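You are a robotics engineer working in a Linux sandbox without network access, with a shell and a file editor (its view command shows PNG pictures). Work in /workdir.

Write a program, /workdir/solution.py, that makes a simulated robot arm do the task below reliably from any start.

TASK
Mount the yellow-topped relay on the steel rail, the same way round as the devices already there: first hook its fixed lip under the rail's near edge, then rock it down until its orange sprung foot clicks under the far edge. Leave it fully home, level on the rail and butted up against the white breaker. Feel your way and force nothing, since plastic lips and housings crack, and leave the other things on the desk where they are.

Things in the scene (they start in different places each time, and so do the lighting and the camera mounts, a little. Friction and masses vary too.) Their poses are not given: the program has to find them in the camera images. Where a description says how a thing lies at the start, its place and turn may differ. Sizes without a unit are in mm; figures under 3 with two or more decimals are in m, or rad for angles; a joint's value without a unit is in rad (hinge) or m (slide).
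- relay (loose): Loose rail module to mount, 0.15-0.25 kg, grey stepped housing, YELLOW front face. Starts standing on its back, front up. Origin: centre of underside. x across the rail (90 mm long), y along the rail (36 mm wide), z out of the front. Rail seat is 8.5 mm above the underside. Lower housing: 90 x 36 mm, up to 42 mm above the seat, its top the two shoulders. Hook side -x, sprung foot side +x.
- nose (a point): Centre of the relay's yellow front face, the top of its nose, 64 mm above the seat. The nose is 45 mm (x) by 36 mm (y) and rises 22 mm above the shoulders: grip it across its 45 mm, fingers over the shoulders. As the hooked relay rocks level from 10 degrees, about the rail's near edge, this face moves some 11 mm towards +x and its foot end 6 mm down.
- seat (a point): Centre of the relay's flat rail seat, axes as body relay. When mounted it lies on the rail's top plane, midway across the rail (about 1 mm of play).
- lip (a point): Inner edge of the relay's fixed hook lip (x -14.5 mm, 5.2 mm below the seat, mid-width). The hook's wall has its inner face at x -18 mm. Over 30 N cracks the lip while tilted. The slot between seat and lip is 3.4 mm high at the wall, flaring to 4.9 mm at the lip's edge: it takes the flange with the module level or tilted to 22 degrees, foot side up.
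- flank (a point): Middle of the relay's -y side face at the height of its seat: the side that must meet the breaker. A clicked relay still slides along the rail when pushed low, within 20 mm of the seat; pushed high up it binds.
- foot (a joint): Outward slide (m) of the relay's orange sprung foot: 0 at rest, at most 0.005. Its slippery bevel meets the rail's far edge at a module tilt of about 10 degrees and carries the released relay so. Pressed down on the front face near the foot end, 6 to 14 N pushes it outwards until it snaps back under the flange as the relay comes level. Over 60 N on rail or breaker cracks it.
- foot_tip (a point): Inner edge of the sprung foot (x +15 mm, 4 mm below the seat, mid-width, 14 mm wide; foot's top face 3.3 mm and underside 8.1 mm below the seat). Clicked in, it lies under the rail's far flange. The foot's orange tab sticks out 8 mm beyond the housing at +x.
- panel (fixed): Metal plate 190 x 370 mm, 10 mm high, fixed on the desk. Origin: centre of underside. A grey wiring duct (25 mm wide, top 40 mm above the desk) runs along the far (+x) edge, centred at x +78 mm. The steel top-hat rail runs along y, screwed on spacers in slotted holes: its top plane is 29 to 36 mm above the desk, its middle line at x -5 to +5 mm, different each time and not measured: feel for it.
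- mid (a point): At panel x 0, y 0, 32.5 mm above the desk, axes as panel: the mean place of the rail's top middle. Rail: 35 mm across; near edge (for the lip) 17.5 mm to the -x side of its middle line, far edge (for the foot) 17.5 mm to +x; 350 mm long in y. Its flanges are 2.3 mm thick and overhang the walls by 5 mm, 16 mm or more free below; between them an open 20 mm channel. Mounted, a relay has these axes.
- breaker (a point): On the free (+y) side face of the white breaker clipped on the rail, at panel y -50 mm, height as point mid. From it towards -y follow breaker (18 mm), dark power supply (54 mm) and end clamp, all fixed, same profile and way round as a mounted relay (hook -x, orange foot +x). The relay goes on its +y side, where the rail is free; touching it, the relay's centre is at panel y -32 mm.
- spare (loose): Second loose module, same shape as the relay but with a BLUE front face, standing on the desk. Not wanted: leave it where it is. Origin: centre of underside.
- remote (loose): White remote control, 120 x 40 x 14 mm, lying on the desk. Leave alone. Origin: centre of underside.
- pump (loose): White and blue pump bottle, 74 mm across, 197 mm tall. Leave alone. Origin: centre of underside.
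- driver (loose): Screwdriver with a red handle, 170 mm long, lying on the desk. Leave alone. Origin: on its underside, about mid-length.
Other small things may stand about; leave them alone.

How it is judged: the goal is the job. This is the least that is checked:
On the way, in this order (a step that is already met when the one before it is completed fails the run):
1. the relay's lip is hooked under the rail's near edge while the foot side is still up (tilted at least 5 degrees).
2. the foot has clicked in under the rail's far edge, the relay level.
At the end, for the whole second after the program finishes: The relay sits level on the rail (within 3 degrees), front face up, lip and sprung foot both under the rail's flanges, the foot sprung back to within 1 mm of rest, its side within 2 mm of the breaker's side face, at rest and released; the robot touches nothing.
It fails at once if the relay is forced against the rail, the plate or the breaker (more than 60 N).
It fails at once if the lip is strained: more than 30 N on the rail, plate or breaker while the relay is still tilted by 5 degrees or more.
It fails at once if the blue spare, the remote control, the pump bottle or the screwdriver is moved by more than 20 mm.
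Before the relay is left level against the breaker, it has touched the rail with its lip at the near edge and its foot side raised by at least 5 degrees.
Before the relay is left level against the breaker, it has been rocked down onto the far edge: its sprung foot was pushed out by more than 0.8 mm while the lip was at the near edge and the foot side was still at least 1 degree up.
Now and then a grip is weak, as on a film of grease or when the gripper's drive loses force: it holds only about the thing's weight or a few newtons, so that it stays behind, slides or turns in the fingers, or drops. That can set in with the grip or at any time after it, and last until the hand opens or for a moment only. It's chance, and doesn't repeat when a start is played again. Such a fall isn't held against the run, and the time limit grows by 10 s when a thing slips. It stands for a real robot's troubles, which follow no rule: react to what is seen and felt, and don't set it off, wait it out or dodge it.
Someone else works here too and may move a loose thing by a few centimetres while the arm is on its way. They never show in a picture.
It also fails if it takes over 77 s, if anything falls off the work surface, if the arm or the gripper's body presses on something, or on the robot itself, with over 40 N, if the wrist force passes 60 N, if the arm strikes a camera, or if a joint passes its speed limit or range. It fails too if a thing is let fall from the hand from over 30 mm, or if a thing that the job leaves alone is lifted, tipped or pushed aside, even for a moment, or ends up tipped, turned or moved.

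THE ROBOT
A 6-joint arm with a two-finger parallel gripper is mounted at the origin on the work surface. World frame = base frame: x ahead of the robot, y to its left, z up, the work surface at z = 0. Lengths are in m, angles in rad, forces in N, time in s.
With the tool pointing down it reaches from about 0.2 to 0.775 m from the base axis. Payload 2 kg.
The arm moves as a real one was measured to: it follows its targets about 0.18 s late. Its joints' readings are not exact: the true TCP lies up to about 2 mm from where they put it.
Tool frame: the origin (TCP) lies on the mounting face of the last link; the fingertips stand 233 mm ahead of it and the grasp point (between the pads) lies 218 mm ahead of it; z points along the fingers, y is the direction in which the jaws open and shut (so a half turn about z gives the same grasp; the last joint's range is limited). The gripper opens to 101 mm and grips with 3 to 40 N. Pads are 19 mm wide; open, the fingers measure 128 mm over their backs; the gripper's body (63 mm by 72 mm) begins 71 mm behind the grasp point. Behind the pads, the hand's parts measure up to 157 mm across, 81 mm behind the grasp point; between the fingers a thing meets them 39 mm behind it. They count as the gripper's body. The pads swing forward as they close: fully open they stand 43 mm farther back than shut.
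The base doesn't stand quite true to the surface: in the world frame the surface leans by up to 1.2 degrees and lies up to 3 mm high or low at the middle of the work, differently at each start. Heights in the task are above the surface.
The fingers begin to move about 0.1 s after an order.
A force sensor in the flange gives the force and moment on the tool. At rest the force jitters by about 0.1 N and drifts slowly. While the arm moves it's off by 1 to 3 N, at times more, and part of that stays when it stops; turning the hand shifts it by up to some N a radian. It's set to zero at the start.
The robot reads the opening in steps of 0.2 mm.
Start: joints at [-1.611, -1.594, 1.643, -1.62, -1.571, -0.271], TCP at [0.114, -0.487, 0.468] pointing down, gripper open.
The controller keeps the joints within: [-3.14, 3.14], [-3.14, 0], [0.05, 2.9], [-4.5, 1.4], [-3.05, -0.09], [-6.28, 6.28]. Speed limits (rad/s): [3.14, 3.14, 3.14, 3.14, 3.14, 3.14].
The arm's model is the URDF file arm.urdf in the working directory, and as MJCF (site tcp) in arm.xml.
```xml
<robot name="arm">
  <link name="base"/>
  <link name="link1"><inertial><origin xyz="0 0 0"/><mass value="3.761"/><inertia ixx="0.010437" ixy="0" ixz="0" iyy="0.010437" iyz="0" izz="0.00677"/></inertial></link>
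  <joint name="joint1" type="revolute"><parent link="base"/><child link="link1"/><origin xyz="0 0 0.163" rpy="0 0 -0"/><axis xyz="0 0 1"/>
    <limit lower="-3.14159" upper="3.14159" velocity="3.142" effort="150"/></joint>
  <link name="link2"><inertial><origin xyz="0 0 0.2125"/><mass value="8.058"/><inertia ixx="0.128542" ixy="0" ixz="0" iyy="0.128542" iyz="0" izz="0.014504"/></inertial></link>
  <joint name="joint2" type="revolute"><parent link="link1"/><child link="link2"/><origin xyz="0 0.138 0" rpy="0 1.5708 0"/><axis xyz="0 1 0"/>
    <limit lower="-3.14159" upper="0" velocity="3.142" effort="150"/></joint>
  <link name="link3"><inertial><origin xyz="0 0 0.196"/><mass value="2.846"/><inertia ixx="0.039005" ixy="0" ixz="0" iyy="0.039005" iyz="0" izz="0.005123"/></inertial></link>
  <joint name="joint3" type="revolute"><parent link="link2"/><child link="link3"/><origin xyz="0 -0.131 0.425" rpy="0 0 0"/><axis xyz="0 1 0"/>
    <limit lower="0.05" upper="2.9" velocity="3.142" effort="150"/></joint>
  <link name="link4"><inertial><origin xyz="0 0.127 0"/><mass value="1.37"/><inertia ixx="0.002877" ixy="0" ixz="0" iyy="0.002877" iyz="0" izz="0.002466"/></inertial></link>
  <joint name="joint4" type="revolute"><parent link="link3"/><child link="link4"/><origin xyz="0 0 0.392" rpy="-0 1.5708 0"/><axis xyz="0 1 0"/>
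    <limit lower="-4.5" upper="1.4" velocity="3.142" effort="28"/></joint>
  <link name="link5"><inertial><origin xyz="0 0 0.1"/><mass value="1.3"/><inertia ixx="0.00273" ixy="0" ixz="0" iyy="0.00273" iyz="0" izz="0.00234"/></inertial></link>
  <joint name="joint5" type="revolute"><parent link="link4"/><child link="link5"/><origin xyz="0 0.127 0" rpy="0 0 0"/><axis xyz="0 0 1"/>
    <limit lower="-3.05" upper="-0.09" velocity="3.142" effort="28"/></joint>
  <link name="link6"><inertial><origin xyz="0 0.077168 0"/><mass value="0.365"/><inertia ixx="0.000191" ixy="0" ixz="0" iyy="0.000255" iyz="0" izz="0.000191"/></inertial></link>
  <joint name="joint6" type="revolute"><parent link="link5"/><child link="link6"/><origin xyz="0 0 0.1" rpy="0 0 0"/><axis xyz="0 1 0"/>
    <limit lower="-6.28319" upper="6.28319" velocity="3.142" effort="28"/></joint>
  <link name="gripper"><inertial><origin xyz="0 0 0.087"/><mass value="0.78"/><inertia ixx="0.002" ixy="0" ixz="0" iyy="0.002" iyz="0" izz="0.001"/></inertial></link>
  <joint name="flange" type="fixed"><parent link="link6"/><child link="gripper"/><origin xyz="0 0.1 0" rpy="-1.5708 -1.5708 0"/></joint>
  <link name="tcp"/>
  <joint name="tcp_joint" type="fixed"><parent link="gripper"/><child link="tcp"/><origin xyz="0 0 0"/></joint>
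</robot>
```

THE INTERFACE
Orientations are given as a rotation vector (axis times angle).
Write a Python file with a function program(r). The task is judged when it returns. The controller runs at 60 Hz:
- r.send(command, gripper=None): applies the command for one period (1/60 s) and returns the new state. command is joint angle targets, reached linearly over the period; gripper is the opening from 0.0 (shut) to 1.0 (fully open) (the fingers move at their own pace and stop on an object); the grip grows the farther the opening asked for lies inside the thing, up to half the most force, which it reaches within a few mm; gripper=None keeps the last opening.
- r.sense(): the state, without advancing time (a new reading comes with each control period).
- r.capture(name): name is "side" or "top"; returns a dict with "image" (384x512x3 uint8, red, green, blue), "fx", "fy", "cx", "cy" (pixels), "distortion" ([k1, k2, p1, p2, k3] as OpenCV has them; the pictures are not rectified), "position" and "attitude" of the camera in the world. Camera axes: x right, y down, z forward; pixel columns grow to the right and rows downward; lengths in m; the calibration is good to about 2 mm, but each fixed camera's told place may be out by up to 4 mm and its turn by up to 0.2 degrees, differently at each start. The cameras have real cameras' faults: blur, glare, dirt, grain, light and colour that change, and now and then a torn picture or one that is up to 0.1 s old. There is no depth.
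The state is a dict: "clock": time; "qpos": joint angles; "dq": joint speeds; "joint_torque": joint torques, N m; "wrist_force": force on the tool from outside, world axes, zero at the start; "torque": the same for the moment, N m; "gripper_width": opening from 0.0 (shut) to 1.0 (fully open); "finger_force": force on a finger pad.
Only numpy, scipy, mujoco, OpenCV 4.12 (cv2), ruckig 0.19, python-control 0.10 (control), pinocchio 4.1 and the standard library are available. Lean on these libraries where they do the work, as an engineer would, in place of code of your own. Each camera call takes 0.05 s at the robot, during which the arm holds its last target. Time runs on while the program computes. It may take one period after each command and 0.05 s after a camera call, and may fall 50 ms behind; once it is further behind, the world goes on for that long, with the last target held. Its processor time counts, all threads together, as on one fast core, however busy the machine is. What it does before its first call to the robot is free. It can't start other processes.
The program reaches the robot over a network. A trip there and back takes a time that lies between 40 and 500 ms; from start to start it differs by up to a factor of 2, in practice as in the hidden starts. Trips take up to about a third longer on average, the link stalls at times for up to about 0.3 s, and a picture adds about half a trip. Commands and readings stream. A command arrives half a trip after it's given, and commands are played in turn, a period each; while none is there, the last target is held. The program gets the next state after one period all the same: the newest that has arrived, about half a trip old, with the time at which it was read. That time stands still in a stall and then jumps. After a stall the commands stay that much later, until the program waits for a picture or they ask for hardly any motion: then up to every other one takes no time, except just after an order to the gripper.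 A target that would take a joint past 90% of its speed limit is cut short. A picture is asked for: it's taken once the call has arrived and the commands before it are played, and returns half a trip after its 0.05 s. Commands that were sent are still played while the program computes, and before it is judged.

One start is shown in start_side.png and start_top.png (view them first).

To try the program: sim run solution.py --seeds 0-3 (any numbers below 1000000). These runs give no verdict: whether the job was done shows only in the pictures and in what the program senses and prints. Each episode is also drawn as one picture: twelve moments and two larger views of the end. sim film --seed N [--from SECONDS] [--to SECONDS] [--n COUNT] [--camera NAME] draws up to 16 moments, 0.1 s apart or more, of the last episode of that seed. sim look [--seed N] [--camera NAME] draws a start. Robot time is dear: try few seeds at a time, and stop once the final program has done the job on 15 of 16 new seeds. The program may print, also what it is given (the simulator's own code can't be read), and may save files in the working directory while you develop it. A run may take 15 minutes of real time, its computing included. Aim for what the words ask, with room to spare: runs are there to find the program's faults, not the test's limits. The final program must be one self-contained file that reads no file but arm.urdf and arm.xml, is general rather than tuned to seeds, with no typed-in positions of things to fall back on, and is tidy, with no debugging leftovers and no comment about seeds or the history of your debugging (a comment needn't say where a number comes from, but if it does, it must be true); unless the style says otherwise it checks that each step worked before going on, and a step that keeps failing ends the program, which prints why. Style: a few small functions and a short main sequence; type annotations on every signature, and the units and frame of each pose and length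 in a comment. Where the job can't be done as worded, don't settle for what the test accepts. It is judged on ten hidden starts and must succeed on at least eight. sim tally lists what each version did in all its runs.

View /workdir/start_side.png

View /workdir/start_top.png

```bash
cd /workdir; ls -la; cat arm.xml; sim --help; sim run --help; sim look --help; sim film --help; nproc; python --version
```

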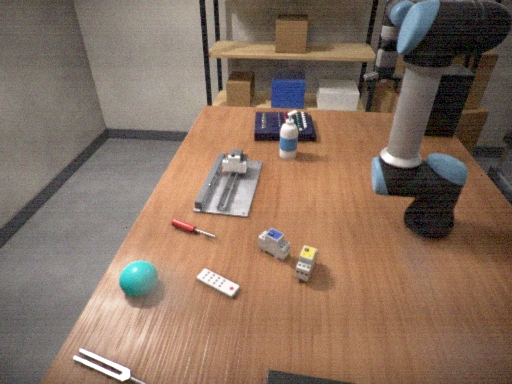

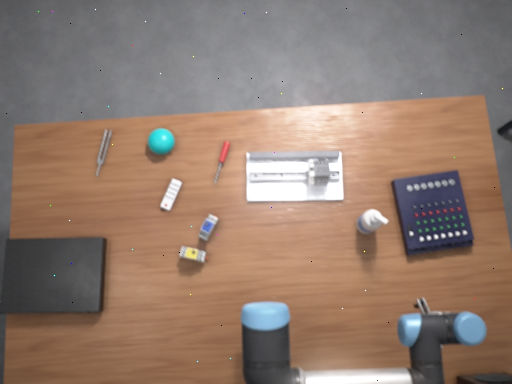

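```text
total 588
drwxr-xr-x  3 agent agent   4096 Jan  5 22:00 .
drwxr-xr-x 23 root  root    4096 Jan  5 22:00 ..
-rw-r--r--  1 agent agent   2849 Jan  1  1970 arm.urdf
-rw-r--r--  1 agent agent   1904 Jan  1  1970 arm.xml
drwxr-xr-x  2 agent agent   4096 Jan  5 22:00 pics
-rw-r--r--  1 agent agent 368549 Jan  1  1970 start_side.png
-rw-r--r--  1 agent agent 210239 Jan  1  1970 start_top.png
<mujoco model="arm">
  <compiler angle="radian" eulerseq="XYZ"/>
  <worldbody>
    <body name="link1" pos="0 0 0.163" euler="0 0 -0">
      <joint name="joint1" axis="0 0 1" range="-3.14159 3.14159" armature="2.91"/>
      <inertial pos="0 0 0" mass="3.761" fullinertia="0.010437 0.010437 0.00677 0 0 0"/>
      <body name="link2" pos="0 0.138 0" euler="0 1.5708 0">
        <joint name="joint2" axis="0 1 0" range="-3.14159 0" armature="2.91"/>
        <inertial pos="0 0 0.2125" mass="8.058" fullinertia="0.128542 0.128542 0.014504 0 0 0"/>
        <body name="link3" pos="0 -0.131 0.425" euler="0 0 0">
          <joint name="joint3" axis="0 1 0" range="0.05 2.9" armature="2.58"/>
          <inertial pos="0 0 0.196" mass="2.846" fullinertia="0.039005 0.039005 0.005123 0 0 0"/>
          <body name="link4" pos="0 0 0.392" euler="-0 1.5708 0">
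            <joint name="joint4" axis="0 1 0" range="-4.5 1.4" armature="0.302"/>
            <inertial pos="0 0.127 0" mass="1.37" fullinertia="0.002877 0.002877 0.002466 0 0 0"/>
            <body name="link5" pos="0 0.127 0" euler="0 0 0">
              <joint name="joint5" axis="0 0 1" range="-3.05 -0.09" armature="0.297"/>
              <inertial pos="0 0 0.1" mass="1.3" fullinertia="0.00273 0.00273 0.00234 0 0 0"/>
              <body name="link6" pos="0 0 0.1" euler="0 0 0">
                <joint name="joint6" axis="0 1 0" range="-6.28319 6.28319" armature="0.292"/>
                <inertial pos="0 0.077168 0" mass="0.365" fullinertia="0.000191 0.000255 0.000191 0 0 0"/>
                <body name="gripper" pos="0 0.1 0" euler="-1.5708 -1.5708 0">
                  <inertial pos="0 0 0.087" mass="0.78" diaginertia="0.002 0.002 0.001"/>
                  <site name="tcp" pos="0 0 0"/>
                </body>
              </body>
            </body>
          </body>
        </body>
      </body>
    </body>
  </worldbody>
</mujoco>usage: sim [-h] {run,look,film,tally} ...

positional arguments:
  {run,look,film,tally}

options:
  -h, --help            show this help message and exit
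usage: sim run [-h] [--seeds SEEDS] [--film] program

positional arguments:
  program

options:
  -h, --help     show this help message and exit
  --seeds SEEDS
  --film
usage: sim look [-h] [--seed SEED] [--camera CAMERA]

options:
  -h, --help       show this help message and exit
  --seed SEED
  --camera CAMERA
usage: sim film [-h] [--seed SEED] [--from START] [--to STOP] [--n N]
                [--camera CAMERA]

options:
  -h, --help       show this help message and exit
  --seed SEED
  --from START
  --to STOP
  --n N
  --camera CAMERA
4
Python 3.13.15
```

```bash
cd /workdir; mkdir -p data; cat > grab.py <<'E'
import numpy as np, pickle, time, os
def program(r):
    s=r.sense(); print(s)
    out={'top':[],'side':[]}
    for i in range(5):
        for n in out:
            out[n].append(r.capture(n)); print(r.sense()['clock'])
    for n in out: print({k:v for k,v in out[n][0].items() if k!='image'})
    k=len(os.listdir('data'))
    name='data/g_%08d.pkl'%int(abs(out['top'][0]['position'][0]*1e8))
    print(name)
    pickle.dump(out,open(name,'wb'))
E
time sim run grab.py --seeds 0-5; ls data pics
```

```text
seed 0: ran (2.54 s)
  peaks (forces smoothed over 0.04 s; joint_speed as a share of its limit): {'wrist_N': 0.02, 'joint_speed': 0.0}
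  printed:
    {'clock': 0.0, 'qpos': array([-1.611324, -1.593912,  1.643448, -1.620288, -1.5708  , -0.271368]), 'dq': array([ 1.45402882e-05, -2.30797035e-04, -1.05758204e-03, -1.15291860e-04,
           -9.22127429e-04, -1.28278595e-04]), 'joint_torque': array([-1.46365110e-01, -2.09910202e+01, -2.25417883e+01, -2.42000673e+00,
           -2.36542005e-03,  1.73368338e-03]), 'wrist_force': array([0., 0., 0.]), 'torque': array([-5.50390926e-05, -7.74417616e-04,  4.68453270e-04]), 'finger_force': 0.0, 'gripper_width': 1.0000000000000002}
    0.1
    0.225
    0.35
    0.475
    0.6
    0.725
    0.85
    0.9667
    1.0917
    1.2167
    {'fx': 472.0, 'fy': 472.0, 'cx': 259.41999999999996, 'cy': 197.34, 'distortion': array([0., 0., 0., 0., 0.]), 'position': array([ 0.22214165, -0.02551115,  1.76639975]), 'attitude': array([-2.07662007,  2.11526136, -0.22759377])}
    {'fx': 349.00800000000004, 'fy': 348.10400000000004, 'cx': 247.98000000000002, 'cy': 193.44400000000002, 'distortion': array([-0.05142,  0.05377, -0.00019,  0.00067, -0.01749]), 'position': array([0.47543109, 0.91561957, 0.73522926]), 'attitude': array([-0.23108007,  2.72709136, -1.41295657])}
    data/g_22214165.pkl
seed 1: ran (2.63 s)
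  peaks (forces smoothed over 0.04 s; joint_speed as a share of its limit): {'wrist_N': 0.03, 'joint_speed': 0.0}
  printed:
    {'clock': 0.0, 'qpos': array([-1.6113  , -1.593888,  1.6434  , -1.620324, -1.570788, -0.271284]), 'dq': array([-4.28999230e-04, -9.11675312e-05, -4.59217814e-04, -1.39557670e-04,
            9.41671122e-04,  9.72213701e-04]), 'joint_torque': array([ 3.97040317e-01, -2.15336993e+01, -2.25021918e+01, -2.39703248e+00,
            2.94521642e-02,  4.04683894e-03]), 'wrist_force': array([0., 0., 0.]), 'torque': array([0.00897594, 0.00598362, 0.00338223]), 'finger_force': 0.0, 'gripper_width': 1.0000000000000002}
    0.1083
    0.2417
    0.375
    0.5
    0.6417
    0.7667
    0.9
    1.025
    1.175
    1.3083
    {'fx': 472.0, 'fy': 472.0, 'cx': 259.41999999999996, 'cy': 197.34, 'distortion': array([0., 0., 0., 0., 0.]), 'position': array([0.23614605, 0.00593183, 1.79270248]), 'attitude': array([-2.07064304,  2.14060188, -0.22465801])}
    {'fx': 349.00800000000004, 'fy': 348.10400000000004, 'cx': 247.98000000000002, 'cy': 193.44400000000002, 'distortion': array([-0.05142,  0.05377, -0.00019,  0.00067, -0.01749]), 'position': array([0.48689716, 0.93909176, 0.73741067]), 'attitude': array([-0.18160724,  2.72894417, -1.41301531])}
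    data/g_23614605.pkl
seed 2: ran (2.72 s)
  peaks (forces smoothed over 0.04 s; joint_speed as a share of its limit): {'wrist_N': 0.02, 'joint_speed': 0.0}
  printed:
    {'clock': 0.0, 'qpos': array([-1.611252, -1.593888,  1.643424, -1.620288, -1.570824, -0.27126 ]), 'dq': array([-3.30992013e-04, -2.47348681e-04,  5.18554052e-04,  1.53589956e-05,
            9.12971685e-04, -7.21411002e-04]), 'joint_torque': array([-2.73895512e-01, -2.08789008e+01, -2.25478027e+01, -2.42511535e+00,
           -8.06442639e-03, -3.06914752e-03]), 'wrist_force': array([0., 0., 0.]), 'torque': array([-0.00013779,  0.00130401,  0.00098334]), 'finger_force': 0.0, 'gripper_width': 1.0000000000000002}
    0.1167
    0.2417
    0.3917
    0.5417
    0.675
    0.825
    0.9667
    1.1
    1.2417
    1.3833
    {'fx': 472.0, 'fy': 472.0, 'cx': 259.41999999999996, 'cy': 197.34, 'distortion': array([0., 0., 0., 0., 0.]), 'position': array([ 0.20987745, -0.00293839,  1.78762558]), 'attitude': array([-2.03243893,  2.1573873 , -0.24199635])}
    {'fx': 349.00800000000004, 'fy': 348.10400000000004, 'cx': 247.98000000000002, 'cy': 193.44400000000002, 'distortion': array([-0.05142,  0.05377, -0.00019,  0.00067, -0.01749]), 'position': array([0.46773095, 0.93038711, 0.76974856]), 'attitude': array([-0.22783946,  2.72492628, -1.38309001])}
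    data/g_20987745.pkl
seed 3: ran (2.58 s)
  peaks (forces smoothed over 0.04 s; joint_speed as a share of its limit): {'wrist_N': 0.02, 'joint_speed': 0.0}
  printed:
    {'clock': 0.0, 'qpos': array([-1.611288, -1.593888,  1.6434  , -1.6203  , -1.570752, -0.271296]), 'dq': array([-3.32813399e-04,  3.92962626e-04,  6.37865586e-04, -7.24767362e-05,
            6.83532409e-05, -1.54998670e-04]), 'joint_torque': array([-5.18786401e-01, -2.11943064e+01, -2.25276026e+01, -2.40708962e+00,
           -3.52789363e-02, -5.81067305e-04]), 'wrist_force': array([0., 0., 0.]), 'torque': array([-0.00706626,  0.00110677,  0.00538679]), 'finger_force': 0.0, 'gripper_width': 1.0000000000000002}
    0.1
    0.2333
    0.3583
    0.5
    0.6333
    0.7583
    0.8833
    1.0083
    1.1333
    1.2583
    {'fx': 472.0, 'fy': 472.0, 'cx': 259.41999999999996, 'cy': 197.34, 'distortion': array([0., 0., 0., 0., 0.]), 'position': array([ 0.19397597, -0.00532527,  1.78060381]), 'attitude': array([-2.16507064,  2.02757915, -0.23715298])}
    {'fx': 349.00800000000004, 'fy': 348.10400000000004, 'cx': 247.98000000000002, 'cy': 193.44400000000002, 'distortion': array([-0.05142,  0.05377, -0.00019,  0.00067, -0.01749]), 'position': array([0.44043872, 0.94152909, 0.72194538]), 'attitude': array([-0.20219186,  2.68505107, -1.44703797])}
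    data/g_19397596.pkl
seed 4: ran (2.44 s)
  peaks (forces smoothed over 0.04 s; joint_speed as a share of its limit): {'wrist_N': 0.03, 'joint_speed': 0.0}
  printed:
    {'clock': 0.0, 'qpos': array([-1.611288, -1.593888,  1.643412, -1.620276, -1.570788, -0.271308]), 'dq': array([ 4.56804757e-05,  2.28073008e-04, -1.07229902e-03,  1.92984691e-04,
           -8.42802057e-04,  3.47674608e-04]), 'joint_torque': array([ 3.25896942e-01, -2.16358171e+01, -2.25007983e+01, -2.39226064e+00,
            1.27480619e-02, -2.38413548e-03]), 'wrist_force': array([0., 0., 0.]), 'torque': array([ 0.0012535 , -0.00234446,  0.01097093]), 'finger_force': 0.0, 'gripper_width': 1.0000000000000002}
    0.0917
    0.2083
    0.325
    0.4417
    0.55
    0.6583
    0.7833
    0.8833
    1.0083
    1.1167
    {'fx': 472.0, 'fy': 472.0, 'cx': 259.41999999999996, 'cy': 197.34, 'distortion': array([0., 0., 0., 0., 0.]), 'position': array([ 0.22823055, -0.00251185,  1.79829259]), 'attitude': array([-2.168262  ,  2.03925696, -0.23423662])}
    {'fx': 349.00800000000004, 'fy': 348.10400000000004, 'cx': 247.98000000000002, 'cy': 193.44400000000002, 'distortion': array([-0.05142,  0.05377, -0.00019,  0.00067, -0.01749]), 'position': array([0.49926063, 0.91448455, 0.75204968]), 'attitude': array([-0.16900714,  2.75713724, -1.41755482])}
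    data/g_22823054.pkl
seed 5: ran (2.59 s)
  peaks (forces smoothed over 0.04 s; joint_speed as a share of its limit): {'wrist_N': 0.03, 'joint_speed': 0.0}
  printed:
    {'clock': 0.0, 'qpos': array([-1.611276, -1.593912,  1.643412, -1.620348, -1.570776, -0.271344]), 'dq': array([ 5.61625564e-05,  7.86231746e-04, -5.56589594e-05, -1.08841630e-03,
           -1.23440784e-04,  1.79397418e-04]), 'joint_torque': array([-2.40263917e-01, -2.07570753e+01, -2.25613476e+01, -2.42647649e+00,
           -6.68880407e-03,  2.04747465e-03]), 'wrist_force': array([0., 0., 0.]), 'torque': array([-0.01055832, -0.00371348, -0.00090077]), 'finger_force': 0.0, 'gripper_width': 1.0000000000000002}
    0.1
    0.2333
    0.3583
    0.4833
    0.625
    0.75
    0.875
    1.0083
    1.1333
    1.2667
    {'fx': 472.0, 'fy': 472.0, 'cx': 259.41999999999996, 'cy': 197.34, 'distortion': array([0., 0., 0., 0., 0.]), 'position': array([ 0.21607044, -0.01408282,  1.77704303]), 'attitude': array([-2.02036754,  2.17141554, -0.22337853])}
    {'fx': 349.00800000000004, 'fy': 348.10400000000004, 'cx': 247.98000000000002, 'cy': 193.44400000000002, 'distortion': array([-0.05142,  0.05377, -0.00019,  0.00067, -0.01749]), 'position': array([0.45909715, 0.92231143, 0.75592758]), 'attitude': array([-0.17486048,  2.70926645, -1.40118315])}
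    data/g_21607044.pkl
6 run
data:
g_19397596.pkl
g_20987745.pkl
g_21607044.pkl
g_22214165.pkl
g_22823054.pkl
g_23614605.pkl

pics:

real	0m9.360s
user	0m0.024s
sys	0m0.000s
```

```bash
cd /workdir; cd data; i=0; for n in 22214165 23614605 20987745 19397596 22823054 21607044; do mv g_$n.pkl s$i.pkl; i=$((i+1)); done; cd ..
cat > v.py <<'E'
import pickle,cv2,numpy as np
for n in ['top','side']:
    ims=[np.median([c['image'] for c in pickle.load(open(f'data/s{i}.pkl','rb'))[n]],0).astype(np.uint8) for i in range(6)]
    cv2.imwrite(f'pics/all_{n}.png',np.vstack([np.hstack(ims[:3]),np.hstack(ims[3:])])[...,::-1])
E
python v.py; sim look --seed 0; sim look --seed 0 --camera foo
```

View /workdir/pics/all_top.png

View /workdir/pics/all_side.png

```text
picture: /workdir/pics/look_1.png
refused: cameras: side, top
```

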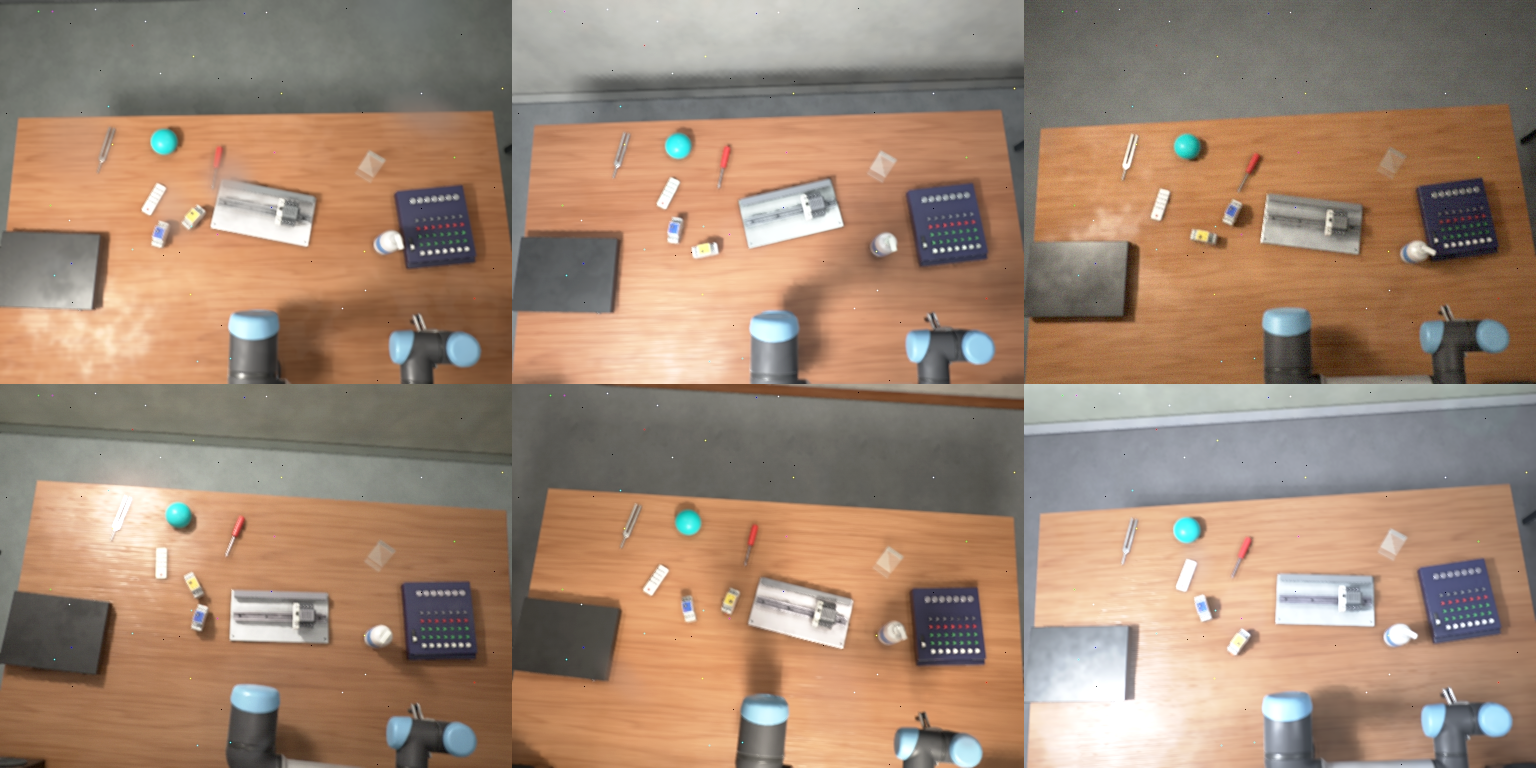

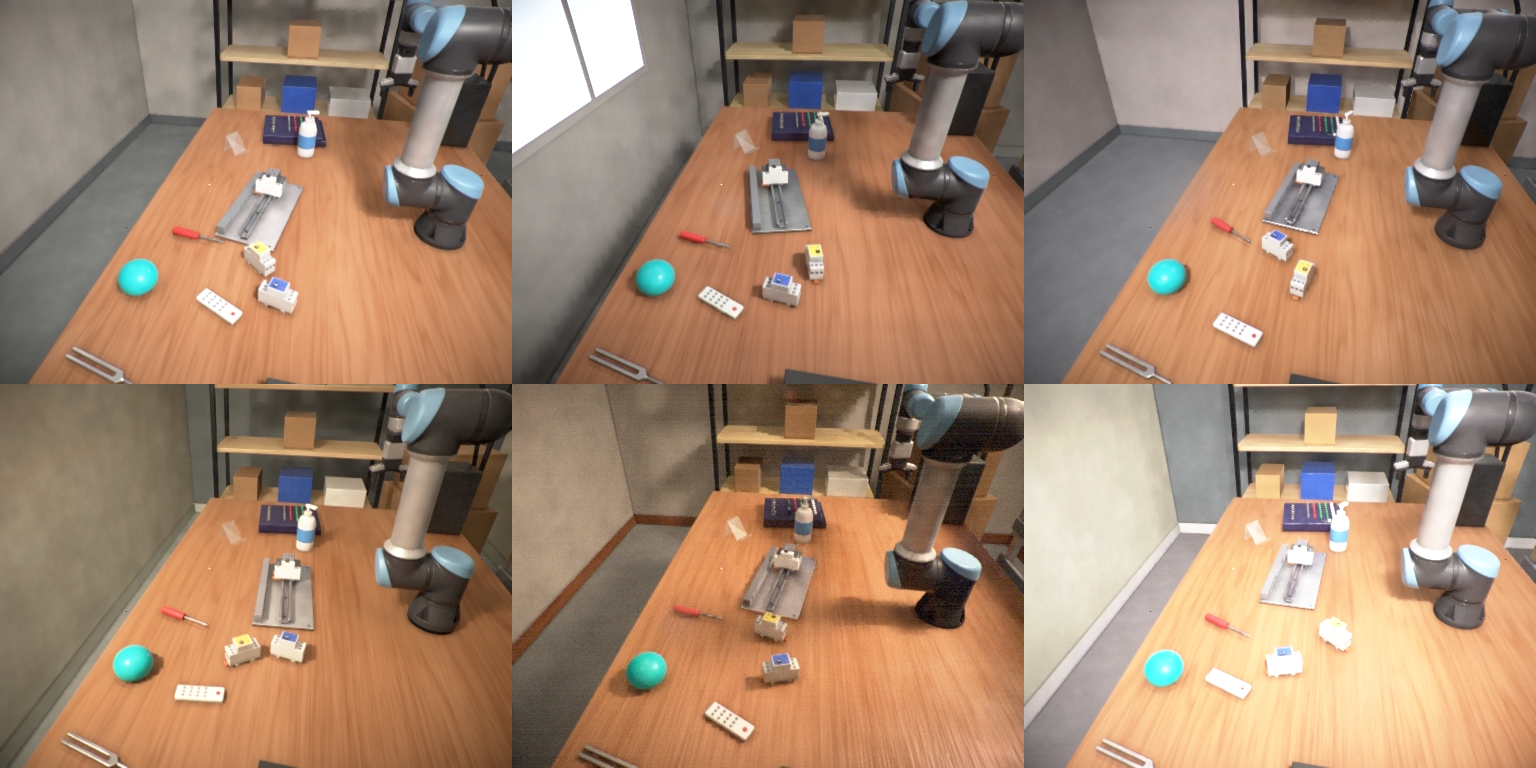

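```bash
cd /workdir; cat > v.py <<'E'
import pickle,cv2,numpy as np
P={'top':[(194,216),(193,250),(180,236),(193,201),(219,217),(215,258)],'side':[(260,257),(303,260),(278,277),(241,266),(259,243),(311,249)]}
Q={'top':[(265,212),(279,212),(288,224),(279,232),(289,228),(301,216)],'side':[(260,207),(266,196),(278,197),(283,210),(268,197),(271,190)]}
rows=[];r2=[]
for n in ['top','side']:
    ims=[np.median([c['image'] for c in pickle.load(open(f'data/s{i}.pkl','rb'))[n]],0).astype(np.uint8) for i in range(6)]
    h=20 if n=='top' else 26
    c=[cv2.resize(im[y-h:y+h,x-h:x+h],(400,400),interpolation=cv2.INTER_CUBIC) for im,(x,y) in zip(ims,P[n])]
    rows+=[np.hstack(c[:3]),np.hstack(c[3:])]
    h=60
    c=[cv2.resize(im[y-45:y+45,x-h:x+h],(600,450),interpolation=cv2.INTER_CUBIC) for im,(x,y) in zip(ims,Q[n])]
    r2+=[np.hstack(c[:3]),np.hstack(c[3:])]
cv2.imwrite('pics/z.png',np.vstack(rows)[...,::-1]);cv2.imwrite('pics/z2.png',np.vstack(r2)[...,::-1])
E
python v.py
```

View /workdir/pics/z.png

View /workdir/pics/z2.png

View /workdir/pics/look_1.png

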